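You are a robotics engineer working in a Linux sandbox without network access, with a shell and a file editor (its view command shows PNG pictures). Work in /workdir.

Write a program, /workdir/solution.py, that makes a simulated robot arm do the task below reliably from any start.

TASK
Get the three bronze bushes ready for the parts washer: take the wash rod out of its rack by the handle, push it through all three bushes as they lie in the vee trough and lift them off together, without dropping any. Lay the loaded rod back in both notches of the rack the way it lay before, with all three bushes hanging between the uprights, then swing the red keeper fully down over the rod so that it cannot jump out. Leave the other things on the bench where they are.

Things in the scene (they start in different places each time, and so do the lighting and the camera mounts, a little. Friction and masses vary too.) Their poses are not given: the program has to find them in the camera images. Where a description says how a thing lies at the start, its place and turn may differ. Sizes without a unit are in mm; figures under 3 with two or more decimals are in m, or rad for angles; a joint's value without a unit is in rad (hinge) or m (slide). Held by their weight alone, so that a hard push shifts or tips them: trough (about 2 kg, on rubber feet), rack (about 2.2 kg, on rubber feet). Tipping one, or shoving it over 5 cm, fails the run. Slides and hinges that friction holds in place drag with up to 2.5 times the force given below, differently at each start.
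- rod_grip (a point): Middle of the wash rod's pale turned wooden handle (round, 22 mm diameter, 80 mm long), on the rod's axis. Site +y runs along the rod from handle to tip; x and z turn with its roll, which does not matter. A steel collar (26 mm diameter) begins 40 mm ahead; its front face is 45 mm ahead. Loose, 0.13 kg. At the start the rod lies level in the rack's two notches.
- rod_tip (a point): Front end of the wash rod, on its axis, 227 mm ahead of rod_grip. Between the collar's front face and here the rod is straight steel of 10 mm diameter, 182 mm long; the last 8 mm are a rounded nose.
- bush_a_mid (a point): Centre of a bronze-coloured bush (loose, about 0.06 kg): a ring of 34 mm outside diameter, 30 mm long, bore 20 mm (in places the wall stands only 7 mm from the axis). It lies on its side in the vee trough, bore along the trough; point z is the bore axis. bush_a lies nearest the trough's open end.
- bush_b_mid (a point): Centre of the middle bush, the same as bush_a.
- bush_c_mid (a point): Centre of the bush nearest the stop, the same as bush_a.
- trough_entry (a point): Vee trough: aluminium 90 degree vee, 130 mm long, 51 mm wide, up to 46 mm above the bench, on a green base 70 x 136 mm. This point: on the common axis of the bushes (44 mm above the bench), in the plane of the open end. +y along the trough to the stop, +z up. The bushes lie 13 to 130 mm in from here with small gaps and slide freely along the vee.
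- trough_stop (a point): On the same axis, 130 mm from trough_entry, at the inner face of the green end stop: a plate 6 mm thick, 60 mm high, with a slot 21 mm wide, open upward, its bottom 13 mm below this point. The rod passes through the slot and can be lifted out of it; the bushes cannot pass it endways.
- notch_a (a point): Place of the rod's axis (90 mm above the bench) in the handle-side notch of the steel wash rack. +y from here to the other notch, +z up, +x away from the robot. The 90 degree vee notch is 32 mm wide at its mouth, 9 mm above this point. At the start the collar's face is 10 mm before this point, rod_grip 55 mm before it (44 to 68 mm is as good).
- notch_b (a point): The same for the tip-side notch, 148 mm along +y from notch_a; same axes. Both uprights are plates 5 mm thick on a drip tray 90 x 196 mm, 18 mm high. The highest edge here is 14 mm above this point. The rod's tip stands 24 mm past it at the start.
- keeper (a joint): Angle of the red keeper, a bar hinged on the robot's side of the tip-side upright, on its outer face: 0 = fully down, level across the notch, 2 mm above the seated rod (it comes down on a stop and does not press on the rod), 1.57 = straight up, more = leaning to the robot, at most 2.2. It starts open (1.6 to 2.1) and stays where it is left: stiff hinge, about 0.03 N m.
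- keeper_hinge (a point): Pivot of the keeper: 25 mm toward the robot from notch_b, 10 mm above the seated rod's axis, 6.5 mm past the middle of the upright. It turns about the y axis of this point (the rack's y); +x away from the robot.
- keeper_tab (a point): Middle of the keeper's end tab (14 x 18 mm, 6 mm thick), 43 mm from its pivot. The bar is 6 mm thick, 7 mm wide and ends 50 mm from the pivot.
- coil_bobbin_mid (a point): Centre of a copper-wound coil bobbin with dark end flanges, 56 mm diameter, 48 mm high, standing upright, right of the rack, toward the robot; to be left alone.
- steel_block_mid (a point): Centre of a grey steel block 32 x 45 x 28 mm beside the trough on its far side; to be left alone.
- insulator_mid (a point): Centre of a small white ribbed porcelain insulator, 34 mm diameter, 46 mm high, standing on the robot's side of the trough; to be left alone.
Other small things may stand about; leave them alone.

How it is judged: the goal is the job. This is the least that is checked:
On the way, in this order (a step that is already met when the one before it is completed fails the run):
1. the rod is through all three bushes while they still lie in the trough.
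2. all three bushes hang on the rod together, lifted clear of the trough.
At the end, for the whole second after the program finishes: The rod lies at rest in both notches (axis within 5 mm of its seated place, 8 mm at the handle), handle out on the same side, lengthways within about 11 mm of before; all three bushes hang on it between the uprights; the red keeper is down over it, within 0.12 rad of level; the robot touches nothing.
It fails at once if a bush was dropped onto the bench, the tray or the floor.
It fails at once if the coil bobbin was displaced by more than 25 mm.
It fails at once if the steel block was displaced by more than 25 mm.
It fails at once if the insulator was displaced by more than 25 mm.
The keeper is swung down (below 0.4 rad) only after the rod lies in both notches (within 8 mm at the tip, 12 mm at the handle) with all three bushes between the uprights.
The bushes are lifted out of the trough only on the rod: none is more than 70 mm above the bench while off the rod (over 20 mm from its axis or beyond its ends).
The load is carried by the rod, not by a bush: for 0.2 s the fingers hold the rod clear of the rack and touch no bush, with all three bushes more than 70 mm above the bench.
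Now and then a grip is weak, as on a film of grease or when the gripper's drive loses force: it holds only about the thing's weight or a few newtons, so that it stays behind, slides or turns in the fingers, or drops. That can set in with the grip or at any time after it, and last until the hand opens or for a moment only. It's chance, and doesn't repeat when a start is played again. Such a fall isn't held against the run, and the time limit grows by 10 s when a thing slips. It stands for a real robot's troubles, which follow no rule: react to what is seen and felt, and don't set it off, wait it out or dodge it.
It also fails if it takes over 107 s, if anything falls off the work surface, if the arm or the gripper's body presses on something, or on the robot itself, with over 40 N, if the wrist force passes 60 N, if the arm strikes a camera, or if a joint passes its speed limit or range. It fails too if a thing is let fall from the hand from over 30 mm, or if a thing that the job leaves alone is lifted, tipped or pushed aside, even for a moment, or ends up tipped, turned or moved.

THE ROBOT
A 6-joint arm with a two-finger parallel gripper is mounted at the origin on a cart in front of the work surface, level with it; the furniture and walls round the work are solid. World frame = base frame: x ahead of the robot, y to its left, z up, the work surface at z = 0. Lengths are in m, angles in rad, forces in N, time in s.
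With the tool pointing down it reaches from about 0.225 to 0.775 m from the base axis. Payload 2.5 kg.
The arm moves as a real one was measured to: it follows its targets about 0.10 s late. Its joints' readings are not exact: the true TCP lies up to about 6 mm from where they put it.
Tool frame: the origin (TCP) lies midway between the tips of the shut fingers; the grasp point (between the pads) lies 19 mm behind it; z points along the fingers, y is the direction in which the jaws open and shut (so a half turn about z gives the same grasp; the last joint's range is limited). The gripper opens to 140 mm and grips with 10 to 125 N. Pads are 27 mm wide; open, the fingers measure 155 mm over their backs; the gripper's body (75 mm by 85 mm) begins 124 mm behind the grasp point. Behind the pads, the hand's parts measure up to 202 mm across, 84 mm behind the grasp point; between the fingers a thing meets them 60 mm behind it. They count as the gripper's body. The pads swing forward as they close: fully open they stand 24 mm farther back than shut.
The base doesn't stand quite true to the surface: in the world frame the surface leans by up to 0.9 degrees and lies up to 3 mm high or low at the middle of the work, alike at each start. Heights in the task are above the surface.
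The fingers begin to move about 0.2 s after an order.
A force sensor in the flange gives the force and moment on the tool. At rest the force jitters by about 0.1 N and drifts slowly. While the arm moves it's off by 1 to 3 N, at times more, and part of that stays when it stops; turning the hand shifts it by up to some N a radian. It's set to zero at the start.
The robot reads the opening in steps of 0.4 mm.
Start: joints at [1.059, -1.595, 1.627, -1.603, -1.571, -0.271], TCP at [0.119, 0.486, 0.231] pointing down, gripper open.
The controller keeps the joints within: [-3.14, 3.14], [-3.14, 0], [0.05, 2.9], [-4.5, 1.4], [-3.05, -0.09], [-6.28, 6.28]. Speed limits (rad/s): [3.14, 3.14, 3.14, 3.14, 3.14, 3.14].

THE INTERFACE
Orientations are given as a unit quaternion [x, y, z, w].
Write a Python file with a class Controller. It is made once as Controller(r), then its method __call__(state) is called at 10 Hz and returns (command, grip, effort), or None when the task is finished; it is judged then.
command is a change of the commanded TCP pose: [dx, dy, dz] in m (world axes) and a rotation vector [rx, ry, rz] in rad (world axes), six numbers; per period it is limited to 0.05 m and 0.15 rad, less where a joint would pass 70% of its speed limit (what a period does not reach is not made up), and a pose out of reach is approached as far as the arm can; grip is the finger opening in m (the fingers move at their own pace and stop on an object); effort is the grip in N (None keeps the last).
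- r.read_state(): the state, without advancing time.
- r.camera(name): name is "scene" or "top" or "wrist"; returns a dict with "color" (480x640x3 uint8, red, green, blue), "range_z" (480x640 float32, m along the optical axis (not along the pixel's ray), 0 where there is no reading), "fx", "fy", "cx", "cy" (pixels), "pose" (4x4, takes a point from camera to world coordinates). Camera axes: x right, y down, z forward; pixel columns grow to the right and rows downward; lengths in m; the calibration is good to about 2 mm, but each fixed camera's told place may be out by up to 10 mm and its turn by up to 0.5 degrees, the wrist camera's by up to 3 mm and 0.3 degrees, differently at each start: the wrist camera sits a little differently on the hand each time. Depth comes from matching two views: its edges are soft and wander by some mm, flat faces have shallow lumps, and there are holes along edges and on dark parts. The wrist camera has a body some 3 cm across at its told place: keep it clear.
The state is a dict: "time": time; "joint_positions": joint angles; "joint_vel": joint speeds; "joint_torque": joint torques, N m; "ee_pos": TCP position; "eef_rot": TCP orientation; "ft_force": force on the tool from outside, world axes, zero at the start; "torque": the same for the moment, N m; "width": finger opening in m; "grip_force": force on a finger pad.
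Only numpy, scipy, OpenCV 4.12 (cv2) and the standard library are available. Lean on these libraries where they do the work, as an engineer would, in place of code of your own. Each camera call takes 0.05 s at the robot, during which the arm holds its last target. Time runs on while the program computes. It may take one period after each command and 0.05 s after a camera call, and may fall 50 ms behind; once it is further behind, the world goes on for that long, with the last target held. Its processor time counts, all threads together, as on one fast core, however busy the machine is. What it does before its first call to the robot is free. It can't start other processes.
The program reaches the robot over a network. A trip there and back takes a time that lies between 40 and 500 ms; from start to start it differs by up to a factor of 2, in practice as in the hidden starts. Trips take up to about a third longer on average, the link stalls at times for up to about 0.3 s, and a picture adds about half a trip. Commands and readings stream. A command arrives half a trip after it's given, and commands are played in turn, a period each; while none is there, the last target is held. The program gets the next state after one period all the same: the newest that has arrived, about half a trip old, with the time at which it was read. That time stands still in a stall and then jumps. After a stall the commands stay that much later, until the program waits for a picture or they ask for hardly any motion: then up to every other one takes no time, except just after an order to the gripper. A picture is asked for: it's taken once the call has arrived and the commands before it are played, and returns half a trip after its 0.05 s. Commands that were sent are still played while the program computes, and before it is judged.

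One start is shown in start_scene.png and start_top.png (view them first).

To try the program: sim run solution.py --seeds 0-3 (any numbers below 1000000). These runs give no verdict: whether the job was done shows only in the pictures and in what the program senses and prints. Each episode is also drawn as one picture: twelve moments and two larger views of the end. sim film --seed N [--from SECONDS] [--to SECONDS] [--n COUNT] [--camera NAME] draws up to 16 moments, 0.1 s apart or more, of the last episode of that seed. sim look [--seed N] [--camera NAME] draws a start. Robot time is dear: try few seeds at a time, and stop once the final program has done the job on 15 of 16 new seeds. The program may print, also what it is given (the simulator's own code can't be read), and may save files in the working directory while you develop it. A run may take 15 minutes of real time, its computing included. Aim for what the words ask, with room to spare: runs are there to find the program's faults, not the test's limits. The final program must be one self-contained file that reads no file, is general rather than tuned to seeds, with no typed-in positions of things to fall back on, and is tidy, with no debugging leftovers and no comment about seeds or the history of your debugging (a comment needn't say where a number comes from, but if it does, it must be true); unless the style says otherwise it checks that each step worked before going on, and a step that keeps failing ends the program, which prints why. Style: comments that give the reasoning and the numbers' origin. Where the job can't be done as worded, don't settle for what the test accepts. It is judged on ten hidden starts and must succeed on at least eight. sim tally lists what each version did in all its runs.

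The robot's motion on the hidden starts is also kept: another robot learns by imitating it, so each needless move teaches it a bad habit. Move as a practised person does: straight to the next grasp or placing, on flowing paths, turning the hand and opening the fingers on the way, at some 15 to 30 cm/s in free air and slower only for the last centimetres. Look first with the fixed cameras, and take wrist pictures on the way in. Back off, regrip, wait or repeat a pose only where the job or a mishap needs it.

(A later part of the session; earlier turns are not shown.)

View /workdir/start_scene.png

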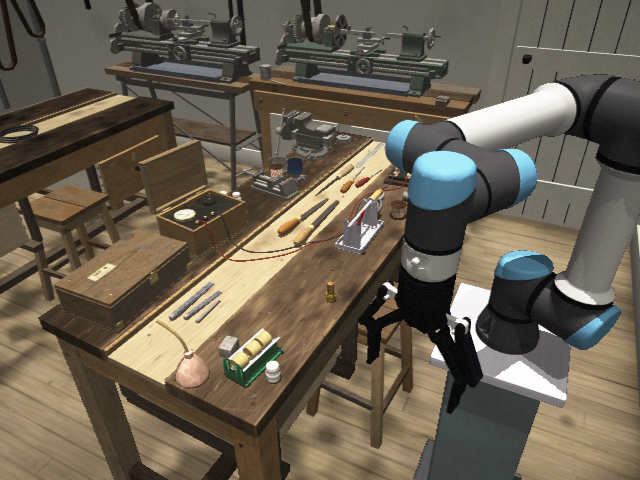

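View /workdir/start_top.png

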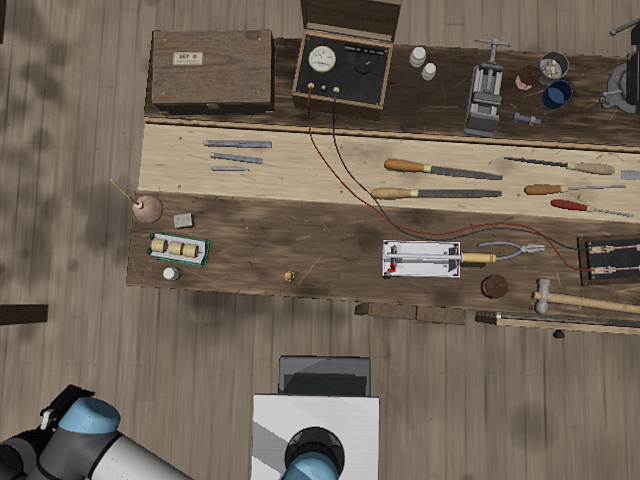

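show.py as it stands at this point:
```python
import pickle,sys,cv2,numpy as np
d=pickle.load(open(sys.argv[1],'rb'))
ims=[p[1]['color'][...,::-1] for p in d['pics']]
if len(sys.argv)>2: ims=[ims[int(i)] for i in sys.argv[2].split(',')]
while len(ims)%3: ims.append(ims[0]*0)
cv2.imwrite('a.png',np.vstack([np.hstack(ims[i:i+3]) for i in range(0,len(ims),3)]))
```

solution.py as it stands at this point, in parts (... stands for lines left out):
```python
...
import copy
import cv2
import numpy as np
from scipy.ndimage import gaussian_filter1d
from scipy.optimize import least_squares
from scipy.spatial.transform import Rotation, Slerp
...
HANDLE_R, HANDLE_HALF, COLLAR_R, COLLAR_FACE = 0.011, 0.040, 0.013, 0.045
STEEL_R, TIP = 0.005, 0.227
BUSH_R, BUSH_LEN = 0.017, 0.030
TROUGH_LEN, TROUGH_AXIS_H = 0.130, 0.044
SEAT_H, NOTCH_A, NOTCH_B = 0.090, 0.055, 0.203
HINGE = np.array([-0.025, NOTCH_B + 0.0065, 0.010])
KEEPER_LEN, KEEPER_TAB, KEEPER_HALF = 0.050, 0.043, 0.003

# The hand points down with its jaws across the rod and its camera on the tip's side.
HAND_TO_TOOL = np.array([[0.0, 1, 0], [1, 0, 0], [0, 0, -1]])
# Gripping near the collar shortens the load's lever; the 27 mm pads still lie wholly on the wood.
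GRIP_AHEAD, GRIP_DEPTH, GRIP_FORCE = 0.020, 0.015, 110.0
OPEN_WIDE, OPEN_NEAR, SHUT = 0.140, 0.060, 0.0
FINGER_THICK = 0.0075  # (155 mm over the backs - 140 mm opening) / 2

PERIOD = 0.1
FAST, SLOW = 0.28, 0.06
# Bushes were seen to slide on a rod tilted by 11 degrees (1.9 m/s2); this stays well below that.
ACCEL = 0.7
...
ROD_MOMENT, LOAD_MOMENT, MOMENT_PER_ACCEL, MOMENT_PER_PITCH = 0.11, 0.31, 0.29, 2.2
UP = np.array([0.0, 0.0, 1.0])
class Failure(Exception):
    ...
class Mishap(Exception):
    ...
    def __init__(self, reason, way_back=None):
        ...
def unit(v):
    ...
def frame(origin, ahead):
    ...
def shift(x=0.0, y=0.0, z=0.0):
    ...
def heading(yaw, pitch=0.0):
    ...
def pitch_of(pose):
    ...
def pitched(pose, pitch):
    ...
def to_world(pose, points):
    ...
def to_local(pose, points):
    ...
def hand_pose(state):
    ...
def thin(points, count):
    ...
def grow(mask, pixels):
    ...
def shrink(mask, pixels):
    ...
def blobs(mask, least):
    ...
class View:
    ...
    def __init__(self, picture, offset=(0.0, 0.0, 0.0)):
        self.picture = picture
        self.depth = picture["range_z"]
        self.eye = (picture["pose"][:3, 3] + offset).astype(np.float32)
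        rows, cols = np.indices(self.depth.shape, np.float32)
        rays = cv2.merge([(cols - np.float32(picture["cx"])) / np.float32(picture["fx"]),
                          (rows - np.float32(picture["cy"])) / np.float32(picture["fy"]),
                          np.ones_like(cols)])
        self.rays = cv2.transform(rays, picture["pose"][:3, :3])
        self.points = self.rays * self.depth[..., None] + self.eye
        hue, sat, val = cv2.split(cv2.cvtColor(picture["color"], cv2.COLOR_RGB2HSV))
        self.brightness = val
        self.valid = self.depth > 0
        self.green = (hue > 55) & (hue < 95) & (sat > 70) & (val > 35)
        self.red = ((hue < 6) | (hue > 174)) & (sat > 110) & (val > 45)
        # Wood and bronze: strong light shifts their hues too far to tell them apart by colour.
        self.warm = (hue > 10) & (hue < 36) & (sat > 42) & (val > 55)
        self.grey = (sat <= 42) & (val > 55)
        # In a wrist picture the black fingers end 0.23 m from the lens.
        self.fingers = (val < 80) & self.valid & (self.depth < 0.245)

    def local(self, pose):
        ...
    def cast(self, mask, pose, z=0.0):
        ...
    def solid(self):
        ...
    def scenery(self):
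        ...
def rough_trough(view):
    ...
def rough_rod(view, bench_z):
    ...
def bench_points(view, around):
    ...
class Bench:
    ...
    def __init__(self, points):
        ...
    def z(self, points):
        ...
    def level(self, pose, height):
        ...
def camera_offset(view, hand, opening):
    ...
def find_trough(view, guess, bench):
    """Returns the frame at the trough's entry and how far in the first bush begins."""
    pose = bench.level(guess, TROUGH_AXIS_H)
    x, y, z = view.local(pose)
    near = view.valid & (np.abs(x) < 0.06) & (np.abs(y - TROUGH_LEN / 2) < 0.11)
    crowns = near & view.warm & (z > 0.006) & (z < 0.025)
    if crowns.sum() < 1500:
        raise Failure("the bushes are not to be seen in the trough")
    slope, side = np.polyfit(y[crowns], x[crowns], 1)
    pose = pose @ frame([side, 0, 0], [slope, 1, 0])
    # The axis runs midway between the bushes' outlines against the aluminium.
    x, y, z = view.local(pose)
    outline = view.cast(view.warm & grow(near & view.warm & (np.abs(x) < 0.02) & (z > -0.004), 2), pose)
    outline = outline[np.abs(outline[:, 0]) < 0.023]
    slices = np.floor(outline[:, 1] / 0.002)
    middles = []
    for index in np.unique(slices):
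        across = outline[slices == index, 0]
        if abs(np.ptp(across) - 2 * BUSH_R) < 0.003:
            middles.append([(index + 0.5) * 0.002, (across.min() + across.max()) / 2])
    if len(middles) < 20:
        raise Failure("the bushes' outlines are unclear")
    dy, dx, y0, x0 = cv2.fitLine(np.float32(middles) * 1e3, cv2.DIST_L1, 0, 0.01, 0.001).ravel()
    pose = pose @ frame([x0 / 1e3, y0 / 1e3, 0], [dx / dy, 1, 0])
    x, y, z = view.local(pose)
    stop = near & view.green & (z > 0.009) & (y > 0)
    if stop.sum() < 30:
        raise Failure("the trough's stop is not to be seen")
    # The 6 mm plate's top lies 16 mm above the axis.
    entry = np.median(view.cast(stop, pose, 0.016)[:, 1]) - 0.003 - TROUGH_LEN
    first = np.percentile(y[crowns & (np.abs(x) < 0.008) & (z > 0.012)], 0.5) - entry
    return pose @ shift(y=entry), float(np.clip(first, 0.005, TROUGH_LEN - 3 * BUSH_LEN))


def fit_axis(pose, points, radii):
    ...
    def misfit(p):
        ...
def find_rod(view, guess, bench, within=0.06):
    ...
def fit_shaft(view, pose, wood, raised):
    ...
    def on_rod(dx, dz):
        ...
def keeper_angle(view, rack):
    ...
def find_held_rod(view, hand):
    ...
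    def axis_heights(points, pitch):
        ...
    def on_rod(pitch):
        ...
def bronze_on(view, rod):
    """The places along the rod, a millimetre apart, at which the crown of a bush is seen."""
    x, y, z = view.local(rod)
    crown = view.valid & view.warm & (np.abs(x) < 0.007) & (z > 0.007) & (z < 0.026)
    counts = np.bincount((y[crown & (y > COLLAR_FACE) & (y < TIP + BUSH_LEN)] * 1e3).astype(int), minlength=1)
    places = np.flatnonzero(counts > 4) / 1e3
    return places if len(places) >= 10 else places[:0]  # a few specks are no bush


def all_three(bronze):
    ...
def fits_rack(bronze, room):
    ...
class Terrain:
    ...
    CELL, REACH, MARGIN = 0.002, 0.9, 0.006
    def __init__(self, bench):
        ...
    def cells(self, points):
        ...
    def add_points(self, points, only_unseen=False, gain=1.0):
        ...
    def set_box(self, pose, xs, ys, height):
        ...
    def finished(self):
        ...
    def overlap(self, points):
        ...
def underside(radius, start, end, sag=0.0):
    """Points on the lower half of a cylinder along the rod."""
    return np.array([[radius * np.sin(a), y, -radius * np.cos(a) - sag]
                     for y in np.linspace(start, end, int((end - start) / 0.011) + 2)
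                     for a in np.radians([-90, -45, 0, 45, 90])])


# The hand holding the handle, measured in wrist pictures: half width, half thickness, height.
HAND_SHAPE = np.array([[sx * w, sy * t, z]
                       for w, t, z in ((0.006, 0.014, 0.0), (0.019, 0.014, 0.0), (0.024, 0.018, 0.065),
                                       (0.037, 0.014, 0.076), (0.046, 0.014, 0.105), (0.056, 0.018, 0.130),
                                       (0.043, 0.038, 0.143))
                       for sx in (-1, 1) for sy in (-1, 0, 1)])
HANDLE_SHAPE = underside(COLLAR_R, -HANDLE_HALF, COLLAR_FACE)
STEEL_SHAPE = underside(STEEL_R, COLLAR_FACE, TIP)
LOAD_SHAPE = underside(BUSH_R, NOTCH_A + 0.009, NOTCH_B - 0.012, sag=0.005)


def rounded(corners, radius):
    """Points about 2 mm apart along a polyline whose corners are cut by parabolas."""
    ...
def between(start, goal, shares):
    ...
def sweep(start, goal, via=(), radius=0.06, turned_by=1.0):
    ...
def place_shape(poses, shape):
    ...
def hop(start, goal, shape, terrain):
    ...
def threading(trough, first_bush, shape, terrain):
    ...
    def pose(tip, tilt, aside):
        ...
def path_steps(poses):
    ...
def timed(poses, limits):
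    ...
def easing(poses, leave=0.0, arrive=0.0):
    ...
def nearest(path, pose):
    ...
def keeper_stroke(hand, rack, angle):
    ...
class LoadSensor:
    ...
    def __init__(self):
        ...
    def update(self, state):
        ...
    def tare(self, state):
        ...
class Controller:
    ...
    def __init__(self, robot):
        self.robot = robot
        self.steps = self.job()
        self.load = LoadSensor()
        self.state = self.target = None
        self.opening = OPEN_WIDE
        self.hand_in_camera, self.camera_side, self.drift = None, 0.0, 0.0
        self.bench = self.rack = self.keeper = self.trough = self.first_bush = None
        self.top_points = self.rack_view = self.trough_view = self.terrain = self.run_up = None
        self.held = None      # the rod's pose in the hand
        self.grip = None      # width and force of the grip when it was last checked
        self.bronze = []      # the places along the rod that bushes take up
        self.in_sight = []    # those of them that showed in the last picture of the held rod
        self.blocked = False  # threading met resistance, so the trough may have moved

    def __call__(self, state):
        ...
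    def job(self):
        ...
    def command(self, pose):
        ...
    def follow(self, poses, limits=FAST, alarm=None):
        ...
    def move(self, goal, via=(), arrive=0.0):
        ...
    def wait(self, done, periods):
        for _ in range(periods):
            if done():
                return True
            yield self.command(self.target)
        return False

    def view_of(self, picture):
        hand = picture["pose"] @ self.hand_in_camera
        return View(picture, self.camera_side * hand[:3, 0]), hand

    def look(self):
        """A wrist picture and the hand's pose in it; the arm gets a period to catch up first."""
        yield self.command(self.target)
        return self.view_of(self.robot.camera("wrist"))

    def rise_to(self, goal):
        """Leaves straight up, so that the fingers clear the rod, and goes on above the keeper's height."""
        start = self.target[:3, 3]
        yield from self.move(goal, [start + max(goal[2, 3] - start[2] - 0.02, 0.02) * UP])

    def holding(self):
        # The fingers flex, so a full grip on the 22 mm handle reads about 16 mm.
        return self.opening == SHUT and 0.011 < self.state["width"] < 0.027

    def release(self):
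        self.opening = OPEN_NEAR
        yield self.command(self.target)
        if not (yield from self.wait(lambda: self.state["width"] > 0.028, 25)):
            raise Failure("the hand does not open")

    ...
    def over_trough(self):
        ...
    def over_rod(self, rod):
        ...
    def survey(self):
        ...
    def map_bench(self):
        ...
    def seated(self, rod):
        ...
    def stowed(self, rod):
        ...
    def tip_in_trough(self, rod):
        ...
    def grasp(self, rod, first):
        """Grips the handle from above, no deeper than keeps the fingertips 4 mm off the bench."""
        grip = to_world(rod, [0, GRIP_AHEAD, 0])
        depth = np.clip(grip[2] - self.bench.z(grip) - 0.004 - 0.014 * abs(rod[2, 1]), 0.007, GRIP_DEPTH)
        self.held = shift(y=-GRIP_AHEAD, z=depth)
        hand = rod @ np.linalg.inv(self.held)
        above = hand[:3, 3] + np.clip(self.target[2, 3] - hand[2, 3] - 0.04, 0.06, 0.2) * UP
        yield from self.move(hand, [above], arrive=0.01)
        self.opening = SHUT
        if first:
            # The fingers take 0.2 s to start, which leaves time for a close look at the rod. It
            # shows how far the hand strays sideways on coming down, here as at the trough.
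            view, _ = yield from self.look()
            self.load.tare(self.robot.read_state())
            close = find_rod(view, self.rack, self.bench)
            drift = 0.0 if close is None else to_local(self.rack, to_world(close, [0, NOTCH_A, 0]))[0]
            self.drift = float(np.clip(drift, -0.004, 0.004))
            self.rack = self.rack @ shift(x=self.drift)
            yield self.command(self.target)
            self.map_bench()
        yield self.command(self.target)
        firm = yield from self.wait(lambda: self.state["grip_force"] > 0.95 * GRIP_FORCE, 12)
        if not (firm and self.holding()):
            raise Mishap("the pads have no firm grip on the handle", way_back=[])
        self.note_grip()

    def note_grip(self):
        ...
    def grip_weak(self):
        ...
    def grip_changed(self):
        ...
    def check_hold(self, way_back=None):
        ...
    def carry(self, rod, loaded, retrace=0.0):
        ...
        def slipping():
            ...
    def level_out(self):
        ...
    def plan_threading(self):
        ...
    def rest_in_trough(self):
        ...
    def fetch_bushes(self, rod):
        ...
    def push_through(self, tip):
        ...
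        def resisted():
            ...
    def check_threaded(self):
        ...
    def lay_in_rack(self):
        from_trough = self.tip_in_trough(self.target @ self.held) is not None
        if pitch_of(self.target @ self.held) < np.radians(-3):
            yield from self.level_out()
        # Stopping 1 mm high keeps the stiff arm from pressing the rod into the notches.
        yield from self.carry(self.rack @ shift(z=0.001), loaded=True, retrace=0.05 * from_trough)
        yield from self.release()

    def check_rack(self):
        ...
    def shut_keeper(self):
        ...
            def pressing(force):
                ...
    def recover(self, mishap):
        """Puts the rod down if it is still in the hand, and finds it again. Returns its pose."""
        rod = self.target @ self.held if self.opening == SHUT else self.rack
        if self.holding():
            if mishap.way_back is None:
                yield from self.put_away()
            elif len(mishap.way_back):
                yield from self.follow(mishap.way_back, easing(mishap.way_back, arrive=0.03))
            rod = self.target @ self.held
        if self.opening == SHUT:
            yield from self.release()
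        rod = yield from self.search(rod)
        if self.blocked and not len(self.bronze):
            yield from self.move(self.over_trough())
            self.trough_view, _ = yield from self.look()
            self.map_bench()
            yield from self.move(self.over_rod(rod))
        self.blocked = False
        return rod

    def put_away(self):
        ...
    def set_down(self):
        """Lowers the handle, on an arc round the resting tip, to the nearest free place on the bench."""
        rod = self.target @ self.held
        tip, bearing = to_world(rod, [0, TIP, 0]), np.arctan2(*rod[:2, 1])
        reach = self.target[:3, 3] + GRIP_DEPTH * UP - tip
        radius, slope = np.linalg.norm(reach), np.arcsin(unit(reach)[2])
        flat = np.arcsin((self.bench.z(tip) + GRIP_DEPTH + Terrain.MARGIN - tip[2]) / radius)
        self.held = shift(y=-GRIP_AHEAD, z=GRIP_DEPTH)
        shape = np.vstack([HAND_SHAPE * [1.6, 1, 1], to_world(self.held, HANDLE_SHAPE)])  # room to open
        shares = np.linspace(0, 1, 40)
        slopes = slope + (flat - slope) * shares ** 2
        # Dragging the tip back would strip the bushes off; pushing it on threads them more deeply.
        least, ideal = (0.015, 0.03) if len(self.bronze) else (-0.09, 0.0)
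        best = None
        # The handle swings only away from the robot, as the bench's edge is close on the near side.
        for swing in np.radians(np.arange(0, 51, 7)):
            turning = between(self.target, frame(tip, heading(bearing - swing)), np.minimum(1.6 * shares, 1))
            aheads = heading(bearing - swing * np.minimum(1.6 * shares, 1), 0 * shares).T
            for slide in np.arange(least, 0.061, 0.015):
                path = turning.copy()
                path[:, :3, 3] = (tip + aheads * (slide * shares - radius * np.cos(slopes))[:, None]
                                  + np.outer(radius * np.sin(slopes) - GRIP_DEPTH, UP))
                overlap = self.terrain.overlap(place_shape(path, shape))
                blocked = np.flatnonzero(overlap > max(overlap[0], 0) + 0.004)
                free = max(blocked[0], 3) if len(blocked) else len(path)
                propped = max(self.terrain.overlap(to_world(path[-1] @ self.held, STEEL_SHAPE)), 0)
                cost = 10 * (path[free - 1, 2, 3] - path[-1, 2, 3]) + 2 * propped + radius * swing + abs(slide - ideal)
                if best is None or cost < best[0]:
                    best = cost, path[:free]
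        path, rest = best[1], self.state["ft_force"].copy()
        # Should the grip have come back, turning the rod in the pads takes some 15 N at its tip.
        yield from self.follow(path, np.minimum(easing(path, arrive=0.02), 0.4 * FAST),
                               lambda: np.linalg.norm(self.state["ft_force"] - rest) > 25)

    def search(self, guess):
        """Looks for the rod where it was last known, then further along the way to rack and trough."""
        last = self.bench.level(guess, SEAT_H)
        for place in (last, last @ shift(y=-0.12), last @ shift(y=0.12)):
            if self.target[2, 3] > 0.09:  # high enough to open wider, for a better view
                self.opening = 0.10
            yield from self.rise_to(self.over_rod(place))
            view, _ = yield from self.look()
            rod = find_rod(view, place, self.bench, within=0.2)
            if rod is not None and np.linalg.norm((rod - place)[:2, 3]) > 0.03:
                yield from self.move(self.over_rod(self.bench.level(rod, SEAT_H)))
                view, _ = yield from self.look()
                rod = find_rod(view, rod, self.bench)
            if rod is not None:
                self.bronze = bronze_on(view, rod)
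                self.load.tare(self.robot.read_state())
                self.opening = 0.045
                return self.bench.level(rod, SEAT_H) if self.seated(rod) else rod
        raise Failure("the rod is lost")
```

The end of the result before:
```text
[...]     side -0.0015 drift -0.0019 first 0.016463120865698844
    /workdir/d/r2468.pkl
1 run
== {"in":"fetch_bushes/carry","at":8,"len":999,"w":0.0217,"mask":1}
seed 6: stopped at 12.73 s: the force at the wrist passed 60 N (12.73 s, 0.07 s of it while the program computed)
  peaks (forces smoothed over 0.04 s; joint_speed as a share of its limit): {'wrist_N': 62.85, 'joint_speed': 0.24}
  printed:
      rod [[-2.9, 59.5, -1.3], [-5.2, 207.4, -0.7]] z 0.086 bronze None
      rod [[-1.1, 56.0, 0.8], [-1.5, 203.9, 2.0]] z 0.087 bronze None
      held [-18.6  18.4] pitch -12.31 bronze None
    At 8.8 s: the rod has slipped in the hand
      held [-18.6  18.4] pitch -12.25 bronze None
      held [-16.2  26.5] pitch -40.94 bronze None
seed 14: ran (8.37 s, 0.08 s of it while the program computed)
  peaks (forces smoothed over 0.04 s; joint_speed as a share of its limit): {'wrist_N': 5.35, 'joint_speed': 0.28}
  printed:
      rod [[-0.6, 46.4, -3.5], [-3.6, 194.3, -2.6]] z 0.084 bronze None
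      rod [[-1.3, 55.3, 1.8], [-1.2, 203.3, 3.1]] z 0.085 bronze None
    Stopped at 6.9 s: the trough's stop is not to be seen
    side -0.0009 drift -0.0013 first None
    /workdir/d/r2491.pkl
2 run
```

```bash
cd /workdir; sim film --seed 6 --from 8.0 --to 12.7 --n 12 --camera wrist;  python3 show.py d/r2491.pkl 0,1,2; python3 - <<'E'
import cv2,numpy as np,glob,pickle
a=cv2.imread('a.png');b=cv2.imread(sorted(glob.glob('pics/part_*_6.png'))[-1]);c=pickle.load(open('d/r2412.pkl','rb'))['pics'][-1][1]['color'][...,::-1]
o=np.zeros((480+b.shape[0],1920,3),'u1');o[:480]=a;o[480:,:1200]=b;o[480:960,1280:]=c;cv2.imwrite('a.png',o)
E
```

View /workdir/a.png

```text
picture: /workdir/pics/part_1_6.png
```

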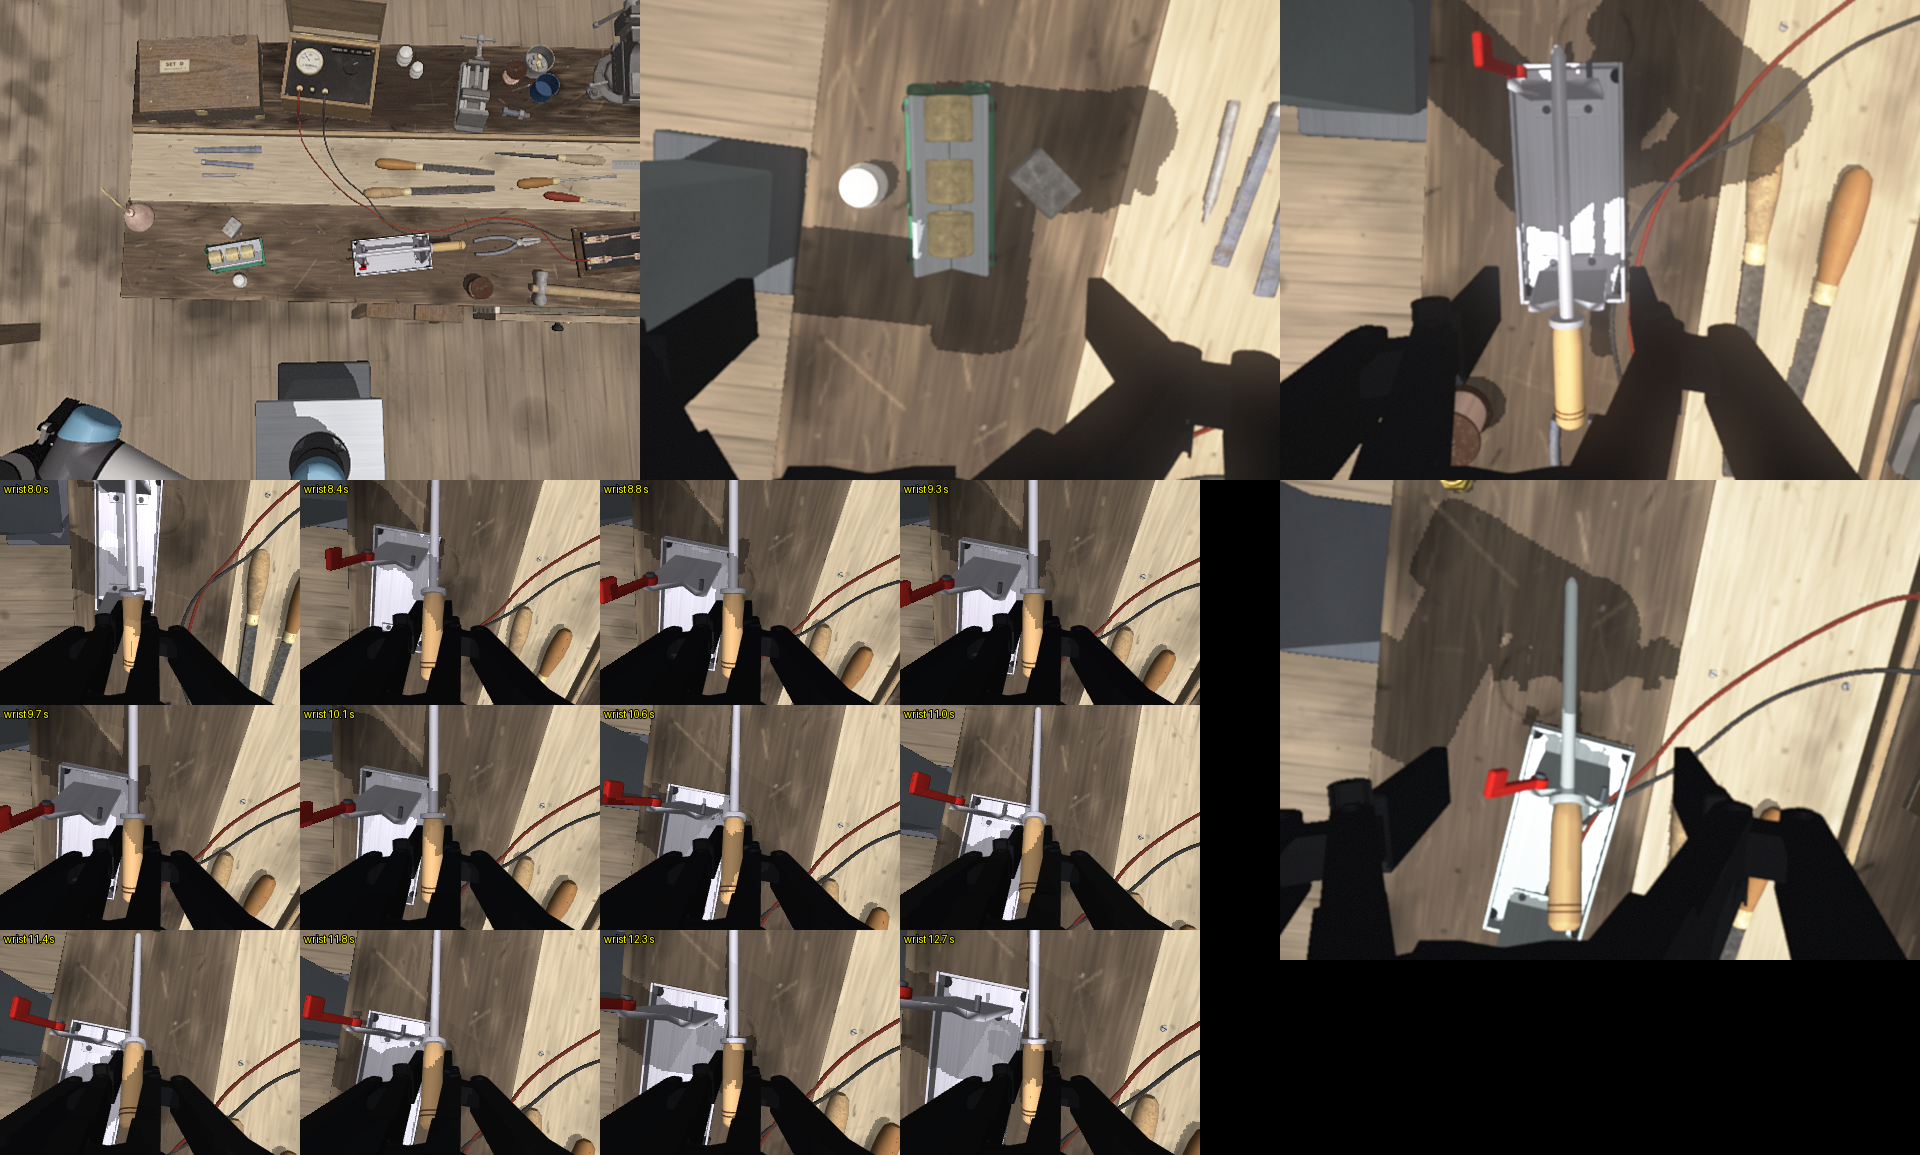

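```bash
cd /workdir; python3 - <<'E'
s=open('solution.py').read()
def rep(a,b):
    global s
    assert s.count(a)==1,a
    s=s.replace(a,b)
def between(a,b,new):
    global s
    i=s.index(a);j=s.index(b,i) if b else len(s)
    s=s[:i]+new+s[j:]
rep("    stop = near & view.green & (z > 0.009) & (y > 0)\n","    # Beside the bushes only the stop's two horns stand this high.\n    stop = near & ~view.warm & (np.abs(np.abs(x) - 0.022) < 0.008) & (z > 0.009) & (z < 0.025) & (y > 0.08)\n")
rep("(hue < 95) & (sat > 70)","(hue < 95) & (sat > 55)")
rep("    counts = np.bincount(","    crown &= view.points[..., 2] > 0.015  # the bench is brown too\n    counts = np.bincount(")
rep("np.flatnonzero(overlap > max(overlap[0], 0) + 0.004)","np.flatnonzero(overlap > np.maximum(np.minimum.accumulate(overlap), 0) + 0.003)")
rep("np.vstack([HAND_SHAPE * [1.6, 1, 1], to_world(self.held, HANDLE_SHAPE)])  # room to open","np.vstack([OPEN_HAND_SHAPE, to_world(self.held, HANDLE_SHAPE)])")
rep("HANDLE_SHAPE = under","OPEN_HAND_SHAPE = np.vstack([HAND_SHAPE, HAND_SHAPE + np.sign(HAND_SHAPE) * [OPEN_NARROW / 2 - HANDLE_R, 0, 0]])\nHANDLE_SHAPE = under")
rep("OPEN_WIDE, OPEN_NEAR, SHUT = 0.140, 0.060, 0.0","OPEN_WIDE, OPEN_NEAR, OPEN_NARROW, SHUT = 0.140, 0.060, 0.042, 0.0")
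rep("self.opening = 0.045","self.opening = OPEN_NARROW")
between("    def release(","        yield self.command(self.target)\n        if not (yield from self.wait(lambda: self.state[\"width\"] > 0.028","    def release(self, opening):\n        self.opening = opening\n")
rep("retrace=0.05 * from_trough)\n        yield from self.release()","retrace=0.05 * from_trough)\n        yield from self.release(OPEN_NEAR)")
rep("            yield from self.release()","            yield from self.release(OPEN_NARROW)")
rep("""            if self.target[2, 3] > 0.09:  # high enough to open wider, for a better view
                self.opening = 0.10
            yield from self.rise_to(self.over_rod(place))
""","""            yield from self.rise_to(self.over_rod(place), opening=0.10)
""")
between("    def move(","    def wait(",'''    def move(self, goal, via=(), arrive=0.0, opening=None):
        """A free move that backs off and ends the job if the hand runs into something.

        A new opening is ordered once the hand has risen clear of whatever stands beside it."""
        path = sweep(self.target, goal, via, 0.05, 0.75)
        rest = self.state["ft_force"].copy()

        def bumped():
            if opening and self.target[2, 3] > goal[2, 3] - 0.06:
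                self.opening = opening
            return np.linalg.norm(self.state["ft_force"] - rest) > 25

        if not (yield from self.follow(path, easing(path, arrive=arrive), bumped)):
            yield from self.follow(sweep(self.target, shift(z=0.05) @ self.target))
            raise Failure("the hand ran into something")

''')
rep("def rise_to(self, goal):","def rise_to(self, goal, opening=None):")
rep("0.02) * UP])","0.02) * UP], opening=opening)")
between("        grip = to_world(rod, [0, GRIP_AHEAD, 0])","        above = hand",'''        # Where a fallen rod lies close to something, the hand may have to grip further back.
        for ahead in (GRIP_AHEAD, 0.008, -0.004):
            grip = to_world(rod, [0, ahead, 0])
            depth = np.clip(grip[2] - self.bench.z(grip) - 0.004 - 0.014 * abs(rod[2, 1]), 0.007, GRIP_DEPTH)
            self.held = shift(y=-ahead, z=depth)
            hand = rod @ np.linalg.inv(self.held)
            if first or self.terrain.overlap(to_world(hand, OPEN_HAND_SHAPE)) < Terrain.MARGIN:
                break
        else:
            raise Failure("there is no room for the fingers beside the handle")
''')
open('solution.py','w').write(s)
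E
python3 - <<'E'
import pickle,glob
from solution import *
for f in sorted(glob.glob('/workdir/d/r*.pkl'))[8:]:
  d=pickle.load(open(f,'rb'))
  if d['plane'] is None: continue
  b=Bench.__new__(Bench);b.plane=d['plane'];V=d['v']
  top=View(d['pics'][0][1]);m,a=rough_trough(top);g=frame(np.append(m,0),a*np.sign(a[1]))@shift(y=-.065)
  T,fb=find_trough(View(d['pics'][1][1],[V['camera_side'],0,0]),g,b)
  print(f[-8:],(to_local(V['trough'],T[:3,3])*1e3).round(1),round(fb*1e3,1),(to_local(T,g[:3,3])*1e3).round(),end=' | ')
E
r(){ echo "== $1"; echo "$1" > fault.json; sim run dev.py --seeds $2| grep -v 'drawn\|keeper [0-9N]\|tilt'; rm fault.json; }
r '{"in":"fetch_bushes/carry","at":11,"len":999,"w":0.04}' 12
r '{"in":"fetch_bushes/carry","at":8,"len":999,"w":0.0217,"mask":1}' 6,14
r '{"in":"lay_in_rack","at":20,"len":999,"w":0.0215}' 13
```

```text
== {"in":"fetch_bushes/carry","at":11,"len":999,"w":0.04}
seed 12: ran (8.59 s, 0.05 s of it while the program computed)
  peaks (forces smoothed over 0.04 s; joint_speed as a share of its limit): {'wrist_N': 6.49, 'joint_speed': 0.21}
  printed:
      rod [[-1.1, 50.9, -3.0], [-8.1, 198.7, -2.2]] z 0.087 bronze None
      rod [[-1.0, 55.7, -0.2], [-1.0, 203.7, 1.4]] z 0.088 bronze None
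    Stopped at 7.1 s: the trough's stop is not to be seen
    side 0.0003 drift -0.0010 first None
    /workdir/d/r2591.pkl
1 run
== {"in":"fetch_bushes/carry","at":8,"len":999,"w":0.0217,"mask":1}
seed 6: ran (8.31 s)
  peaks (forces smoothed over 0.04 s; joint_speed as a share of its limit): {'wrist_N': 6.05, 'joint_speed': 0.24}
  printed:
      rod [[-2.9, 59.5, -1.3], [-5.2, 207.4, -0.7]] z 0.086 bronze None
      rod [[-1.1, 55.9, 0.7], [-1.5, 203.9, 1.6]] z 0.087 bronze None
    Stopped at 6.8 s: the trough's stop is not to be seen
    side -0.0011 drift -0.0011 first None
    /workdir/d/r2613.pkl
seed 14: ran (8.37 s, 0.07 s of it while the program computed)
  peaks (forces smoothed over 0.04 s; joint_speed as a share of its limit): {'wrist_N': 5.22, 'joint_speed': 0.28}
  printed:
      rod [[-0.7, 46.4, -3.5], [-3.8, 194.3, -2.6]] z 0.084 bronze None
      rod [[-1.2, 55.3, 1.8], [-1.1, 203.3, 3.1]] z 0.085 bronze None
    Stopped at 6.9 s: the trough's stop is not to be seen
    side -0.0009 drift -0.0012 first None
    /workdir/d/r2615.pkl
2 run
== {"in":"lay_in_rack","at":20,"len":999,"w":0.0215}
seed 13: ran (9.02 s)
  peaks (forces smoothed over 0.04 s; joint_speed as a share of its limit): {'wrist_N': 6.45, 'joint_speed': 0.21}
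  printed:
      rod [[-8.7, 51.1, -7.5], [-14.1, 199.0, -6.5]] z 0.086 bronze None
      rod [[-1.8, 55.4, 0.2], [-1.9, 203.4, 2.2]] z 0.086 bronze None
    Stopped at 7.5 s: the bushes' outlines are unclear
    side -0.0020 drift -0.0018 first None
    /workdir/d/r2649.pkl
1 run
Traceback (most recent call last):
  File "<stdin>", line 8, in <module>
  File "/workdir/solution.py", line 294, in find_trough
    raise Failure("the trough's stop is not to be seen")
solution.Failure: the trough's stop is not to be seen
```

```bash
cd /workdir; python3 - <<'E'
import pickle,glob
from solution import *
rows=[]
for n in (2591,2615,2649,1837):
  d=pickle.load(open(f'd/r{n}.pkl','rb'));b=Bench.__new__(Bench);b.plane=d['plane']
  v=View(d['pics'][1][1]);h=v.points[...,2]-b.z(v.points)
  im=cv2.applyColorMap(np.clip((h-.03)/.04*255,0,255).astype('u1'),cv2.COLORMAP_JET);im[~v.valid]=0
  c=v.picture['color'][...,::-1]
  m=np.dstack([v.warm,v.green,v.grey]).astype('u1')*255
  rows.append(np.vstack([cv2.resize(x[30:290,240:400],None,fx=2.5,fy=2.5,interpolation=cv2.INTER_NEAREST) for x in (c,im,m)]))
  if n==2649: print(cv2.cvtColor(v.picture['color'],cv2.COLOR_RGB2HSV)[190,265:350:3].T)
cv2.imwrite('a.png',np.hstack(rows))
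E
```

View /workdir/a.png

```text
[[ 90  94  75  23  22  22  22  22  22  22  22  22  22  22  22  23  22  22
   28  90  90  86  90  76  74  73  17  16  16]
 [ 11  11  11  72  74  77  77  76  75  78  79  77  80  79  77  77  78  79
   23  14  13  11  11  38 104  99  59  63  64]
 [180 178 143 142 152 149 152 161 164 179 188 176 175 164 152 159 166 164
  152 163 160 159 189 147 120 111  87  89  92]]
```

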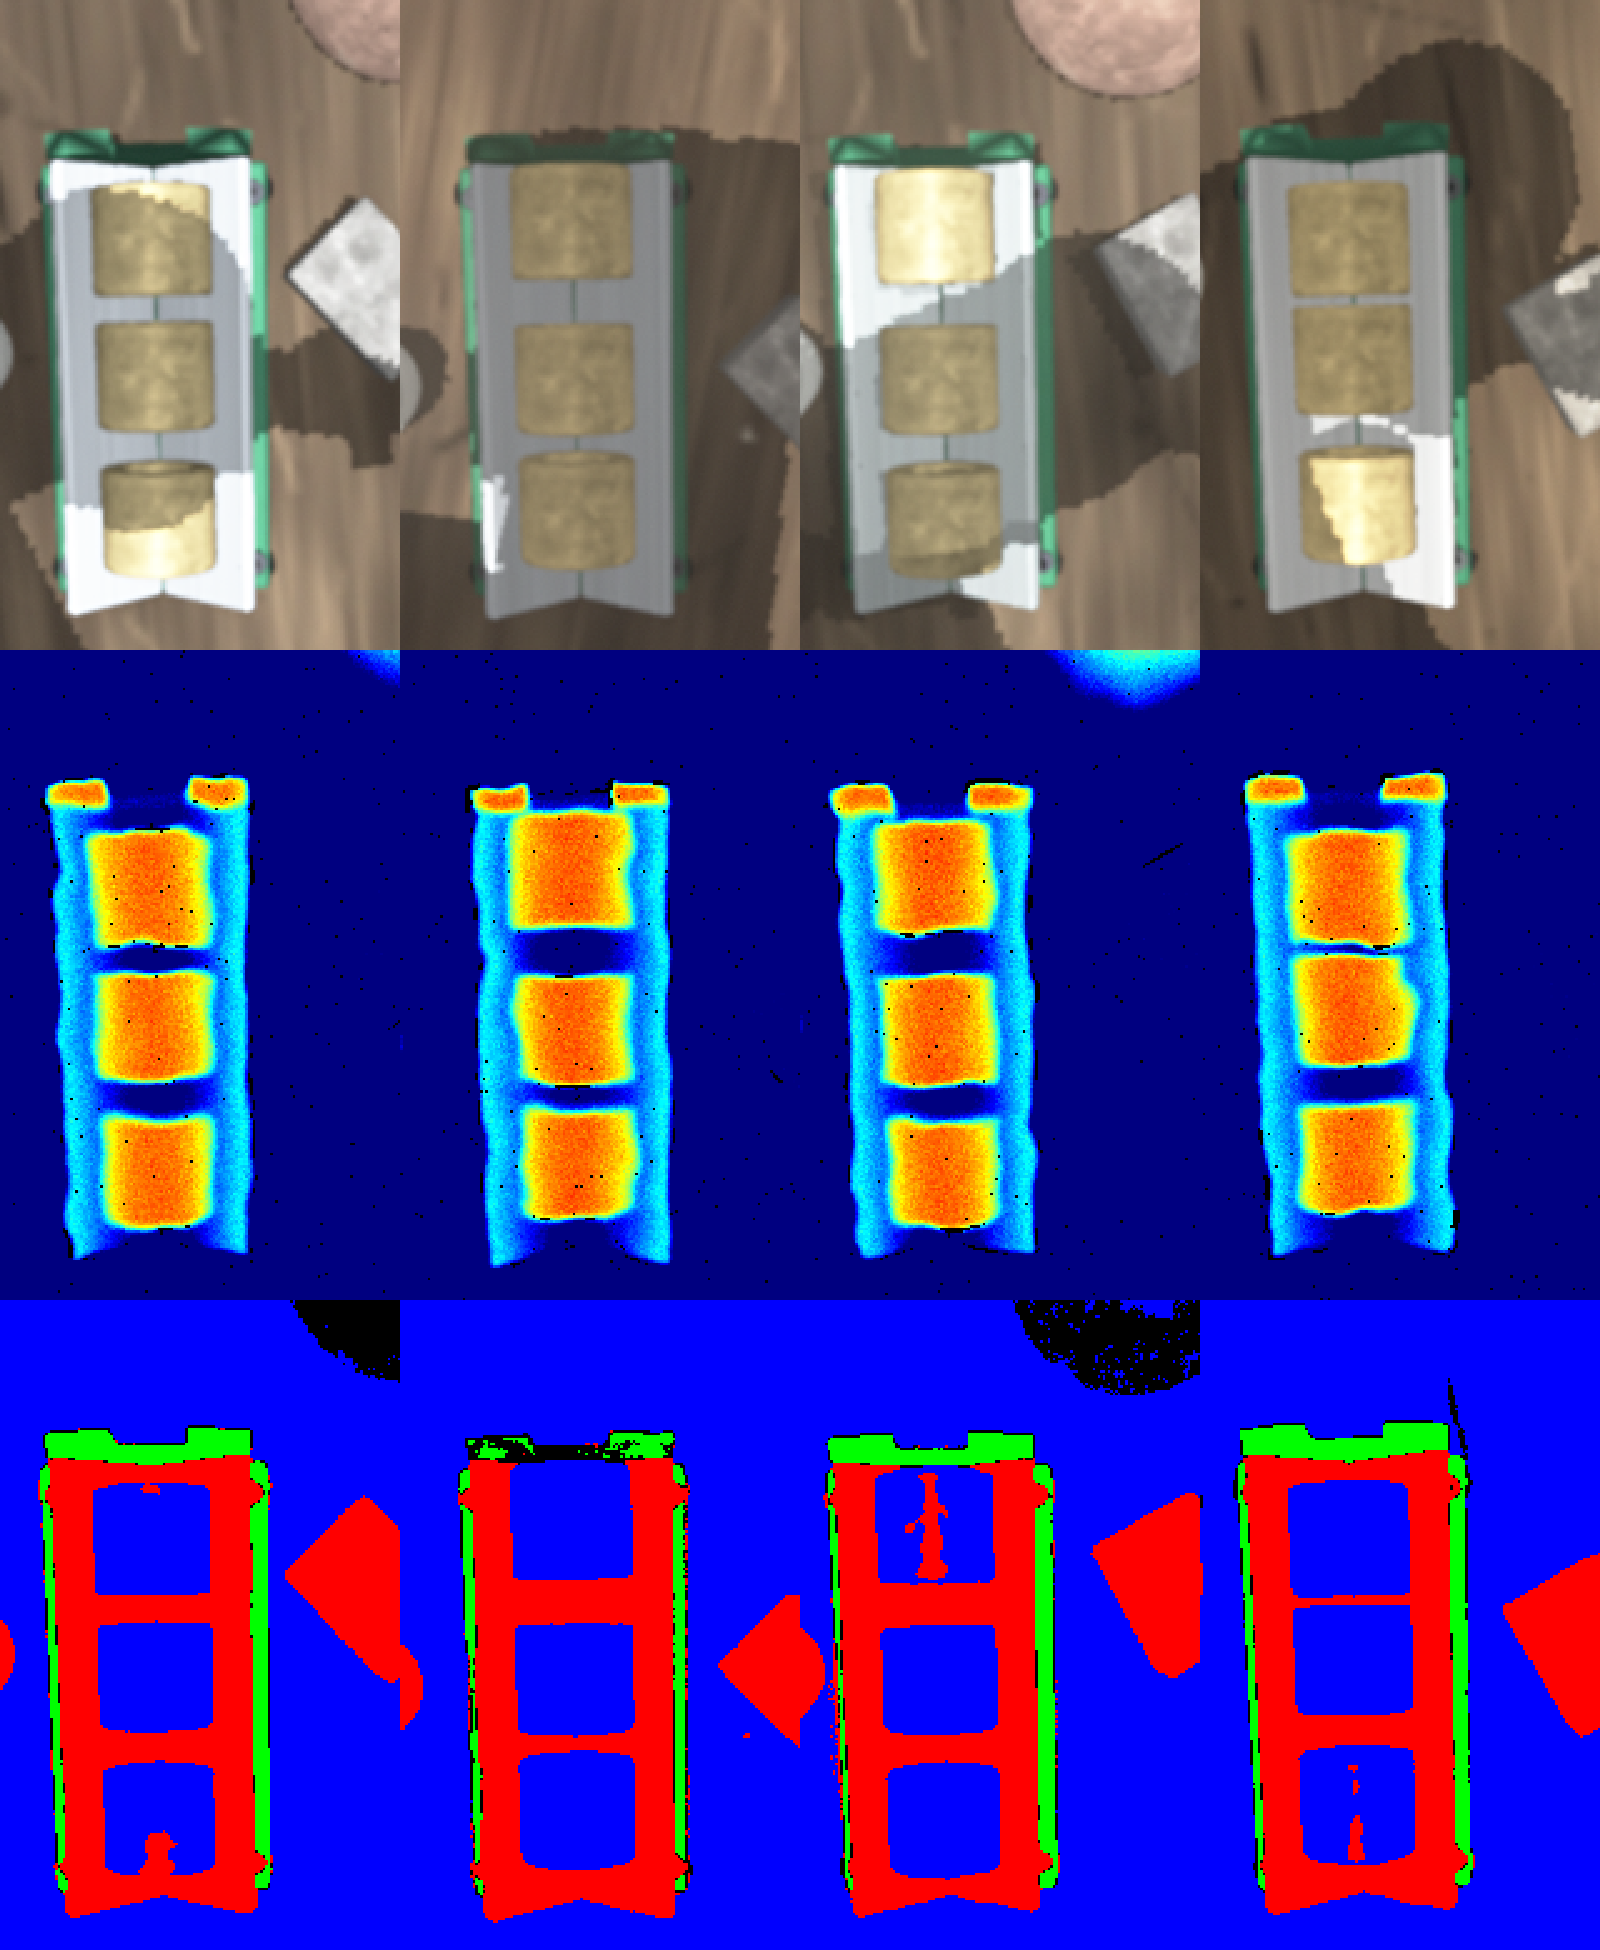

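```bash
cd /workdir; python3 - <<'E'
s=open('solution.py').read()
def rep(a,b):
    global s
    assert s.count(a)==1,a
    s=s.replace(a,b)
i=s.index("    slope, side = np.polyfit");j=s.index("    x, y, z = view.local(pose)\n    outline")
s=s[:i]+'''    # The row of bushes is at most 117 mm long; anything brown further on or aside is something else.
    crowns &= np.abs(x - np.median(x[crowns])) < 0.025
    crowns &= y < np.percentile(y[crowns], 2) + 0.12
    slope, side = np.polyfit(y[crowns], x[crowns], 1)
    pose = pose @ frame([side, 0, 0], [slope, 1, 0])
    # The axis runs midway between the bushes' outlines against the aluminium.
'''+s[j:]
rep("grow(near & view.warm & (np.abs(x) < 0.02) & (z > -0.004), 2), pose)","grow(crowns, 8), pose)")
rep("pose @ frame([x0 / 1e3, y0 / 1e3, 0], [dx / dy, 1, 0])","pose @ frame([(x0 - y0 * dx / dy) / 1e3, 0, 0], [dx / dy, 1, 0])")
rep("(np.abs(x) < 0.007) & (z > 0.007) & (z < 0.026)","(np.abs(x) < 0.012) & (z > 0.007) & (z < 0.026)")
rep("crowns & (np.abs(x) < 0.008) & (z > 0.012)","crowns & (np.abs(x) < 0.012)")
open('solution.py','w').write(s)
E
python3 - <<'E'
import pickle,glob
from solution import *
for f in sorted(glob.glob('/workdir/d/r*.pkl'))[8:]:
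  d=pickle.load(open(f,'rb'))
  if d['plane'] is None: continue
  b=Bench.__new__(Bench);b.plane=d['plane'];V=d['v']
  top=View(d['pics'][0][1]);m,a=rough_trough(top);g=frame(np.append(m,0),a*np.sign(a[1]))@shift(y=-.065)
  out=[]
  for dx,dy in((0,0),(.015,.02),(-.015,-.02)):
    T,fb=find_trough(View(d['pics'][1][1],[V['camera_side']+V.get('drift',0),0,0]),g@shift(dx,dy),b)
    out.append((to_local(V['trough'],T[:3,3])[:2]*1e3).round(1).tolist()+[round(fb*1e3,1)])
  br=[]
  for p in d['pics'][3:7]:
    v=View(p[1],[V['camera_side'],0,0]);h=find_held_rod(v,p[2])
    if h is not None:br.append(len(bronze_on(v,p[2]@h)))
  print(f[-8:],out,(to_local(T,g[:3,3])*1e3).round()[:2],br)
E
```

```text
1673.pkl [[-1.0, -1.7, 18.5], [-1.0, -1.7, 18.5], [-1.0, -1.7, 18.5]] [1. 2.] []
1674.pkl [[0.0, -0.2, 22.2], [0.0, -0.2, 22.2], [0.0, -0.2, 22.2]] [ 9. 20.] [0, 0, 63]
1676.pkl [[-1.8, -12.2, 18.7], [-1.8, -12.2, 18.7], [-1.8, -12.2, 18.8]] [ 2. 13.] []
1837.pkl [[0.0, 0.1, 18.7], [0.0, 0.1, 18.7], [0.0, 0.1, 18.8]] [ 4. 13.] [0, 0, 64]
1838.pkl [[0.0, -0.0, 18.2], [0.0, -0.0, 18.2], [0.0, 0.1, 18.0]] [ 1. 13.] [0, 0, 60]
1840.pkl [[-0.0, -0.1, 18.6], [-0.0, -0.1, 18.6], [0.0, -0.1, 18.5]] [4. 2.] [0, 0, 54, 55]
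1869.pkl [[-0.5, -8.6, 17.6], [-0.5, -8.6, 17.6], [-0.5, -8.6, 17.6]] [ 8. 17.] [0, 0, 0, 0]
1877.pkl [[-0.0, 0.1, 16.6], [-0.0, 0.1, 16.6], [-0.0, 0.1, 16.8]] [-2. -3.] [0, 0, 61]
1885.pkl [[0.1, -0.4, 16.8], [0.1, -0.4, 16.8], [0.1, -0.4, 16.8]] [13. 14.] [0, 0, 63]
1893.pkl [[0.0, -0.1, 16.1], [0.0, -0.1, 16.2], [0.0, -0.1, 16.2]] [6. 7.] [0, 0, 0, 0]
2052.pkl [[0.1, 0.0, 16.1], [0.1, 0.0, 16.1], [0.1, 0.0, 16.1]] [-3. 20.] [0, 0, 0]
2055.pkl [[-0.0, -0.0, 15.4], [-0.0, -0.0, 15.4], [-0.0, -0.0, 15.4]] [-2. -1.] [0, 0, 59]
2056.pkl [[-0.1, 0.1, 17.9], [-0.1, 0.1, 17.9], [-0.0, 0.1, 17.9]] [ 2. -2.] [0, 0, 62]
2060.pkl [[0.2, -0.2, 16.6], [0.2, -0.2, 16.6], [0.2, -0.2, 16.6]] [-3.  6.] [0, 0, 65]
2150.pkl [[-0.1, 0.1, 17.9], [-0.1, 0.1, 17.9], [-0.0, 0.1, 17.9]] [ 2. -2.] [0, 0, 0, 0]
2153.pkl [[0.0, -0.1, 16.1], [0.0, -0.1, 16.2], [0.0, -0.1, 16.2]] [6. 7.] [0, 0, 0, 0]
2187.pkl [[0.1, -0.4, 16.8], [0.1, -0.4, 16.8], [0.1, -0.4, 16.8]] [13. 14.] [0, 0, 62]
2188.pkl [[-0.0, 0.1, 16.6], [-0.0, 0.1, 16.6], [-0.0, 0.1, 16.8]] [-2. -3.] [0, 0, 61, 68]
2311.pkl [[0.1, -0.4, 16.8], [0.1, -0.4, 16.8], [0.1, -0.4, 16.8]] [13. 14.] [0, 0, 63, 88]
2314.pkl [[-0.0, 0.1, 16.6], [-0.0, 0.1, 16.6], [-0.0, 0.1, 16.8]] [-2. -3.] [0, 0, 61, 67]
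2348.pkl [[0.0, -0.1, 16.1], [0.0, -0.1, 16.2], [0.0, -0.1, 16.2]] [6. 7.] [0, 0, 62, 0]
2371.pkl [[-0.1, 0.1, 17.9], [-0.1, 0.1, 17.9], [-0.0, 0.1, 17.9]] [ 2. -2.] [0, 0, 62, 64]
2411.pkl [[0.0, 0.1, 16.8], [0.0, 0.1, 16.8], [0.0, 0.1, 16.8]] [1. 2.] [0]
2412.pkl [[0.0, -0.1, 16.2], [0.0, -0.1, 16.2], [0.0, -0.1, 16.2]] [ 5. 14.] [0]
2447.pkl [[-0.0, 0.8, 15.3], [-0.0, 0.8, 15.3], [-0.0, 0.8, 15.4]] [14.  7.] [0, 0, 0, 0]
2468.pkl [[0.0, -0.7, 19.8], [0.0, -0.7, 19.8], [0.0, -0.7, 19.8]] [-10.   6.] [0, 0, 0, 66]
2491.pkl [[-1.0, -14.3, 18.7], [-1.0, -14.3, 18.7], [-1.0, -14.3, 18.8]] [ 1. 14.] [0]
2591.pkl [[-4.6, -13.8, 16.3], [-4.6, -13.8, 16.3], [-4.6, -13.8, 16.3]] [ 5. 14.] [0]
2613.pkl [[-2.7, -1.4, 14.5], [-2.7, -1.4, 14.5], [-2.7, -1.4, 14.5]] [3. 1.] [0]
2615.pkl [[-0.6, -14.3, 18.8], [-0.6, -14.3, 18.8], [-0.6, -14.3, 18.8]] [ 1. 14.] [0]
2649.pkl [[-12.3, -14.9, 15.5], [-12.3, -14.9, 15.5], [-12.3, -14.9, 15.5]] [13. 15.] [0]
```

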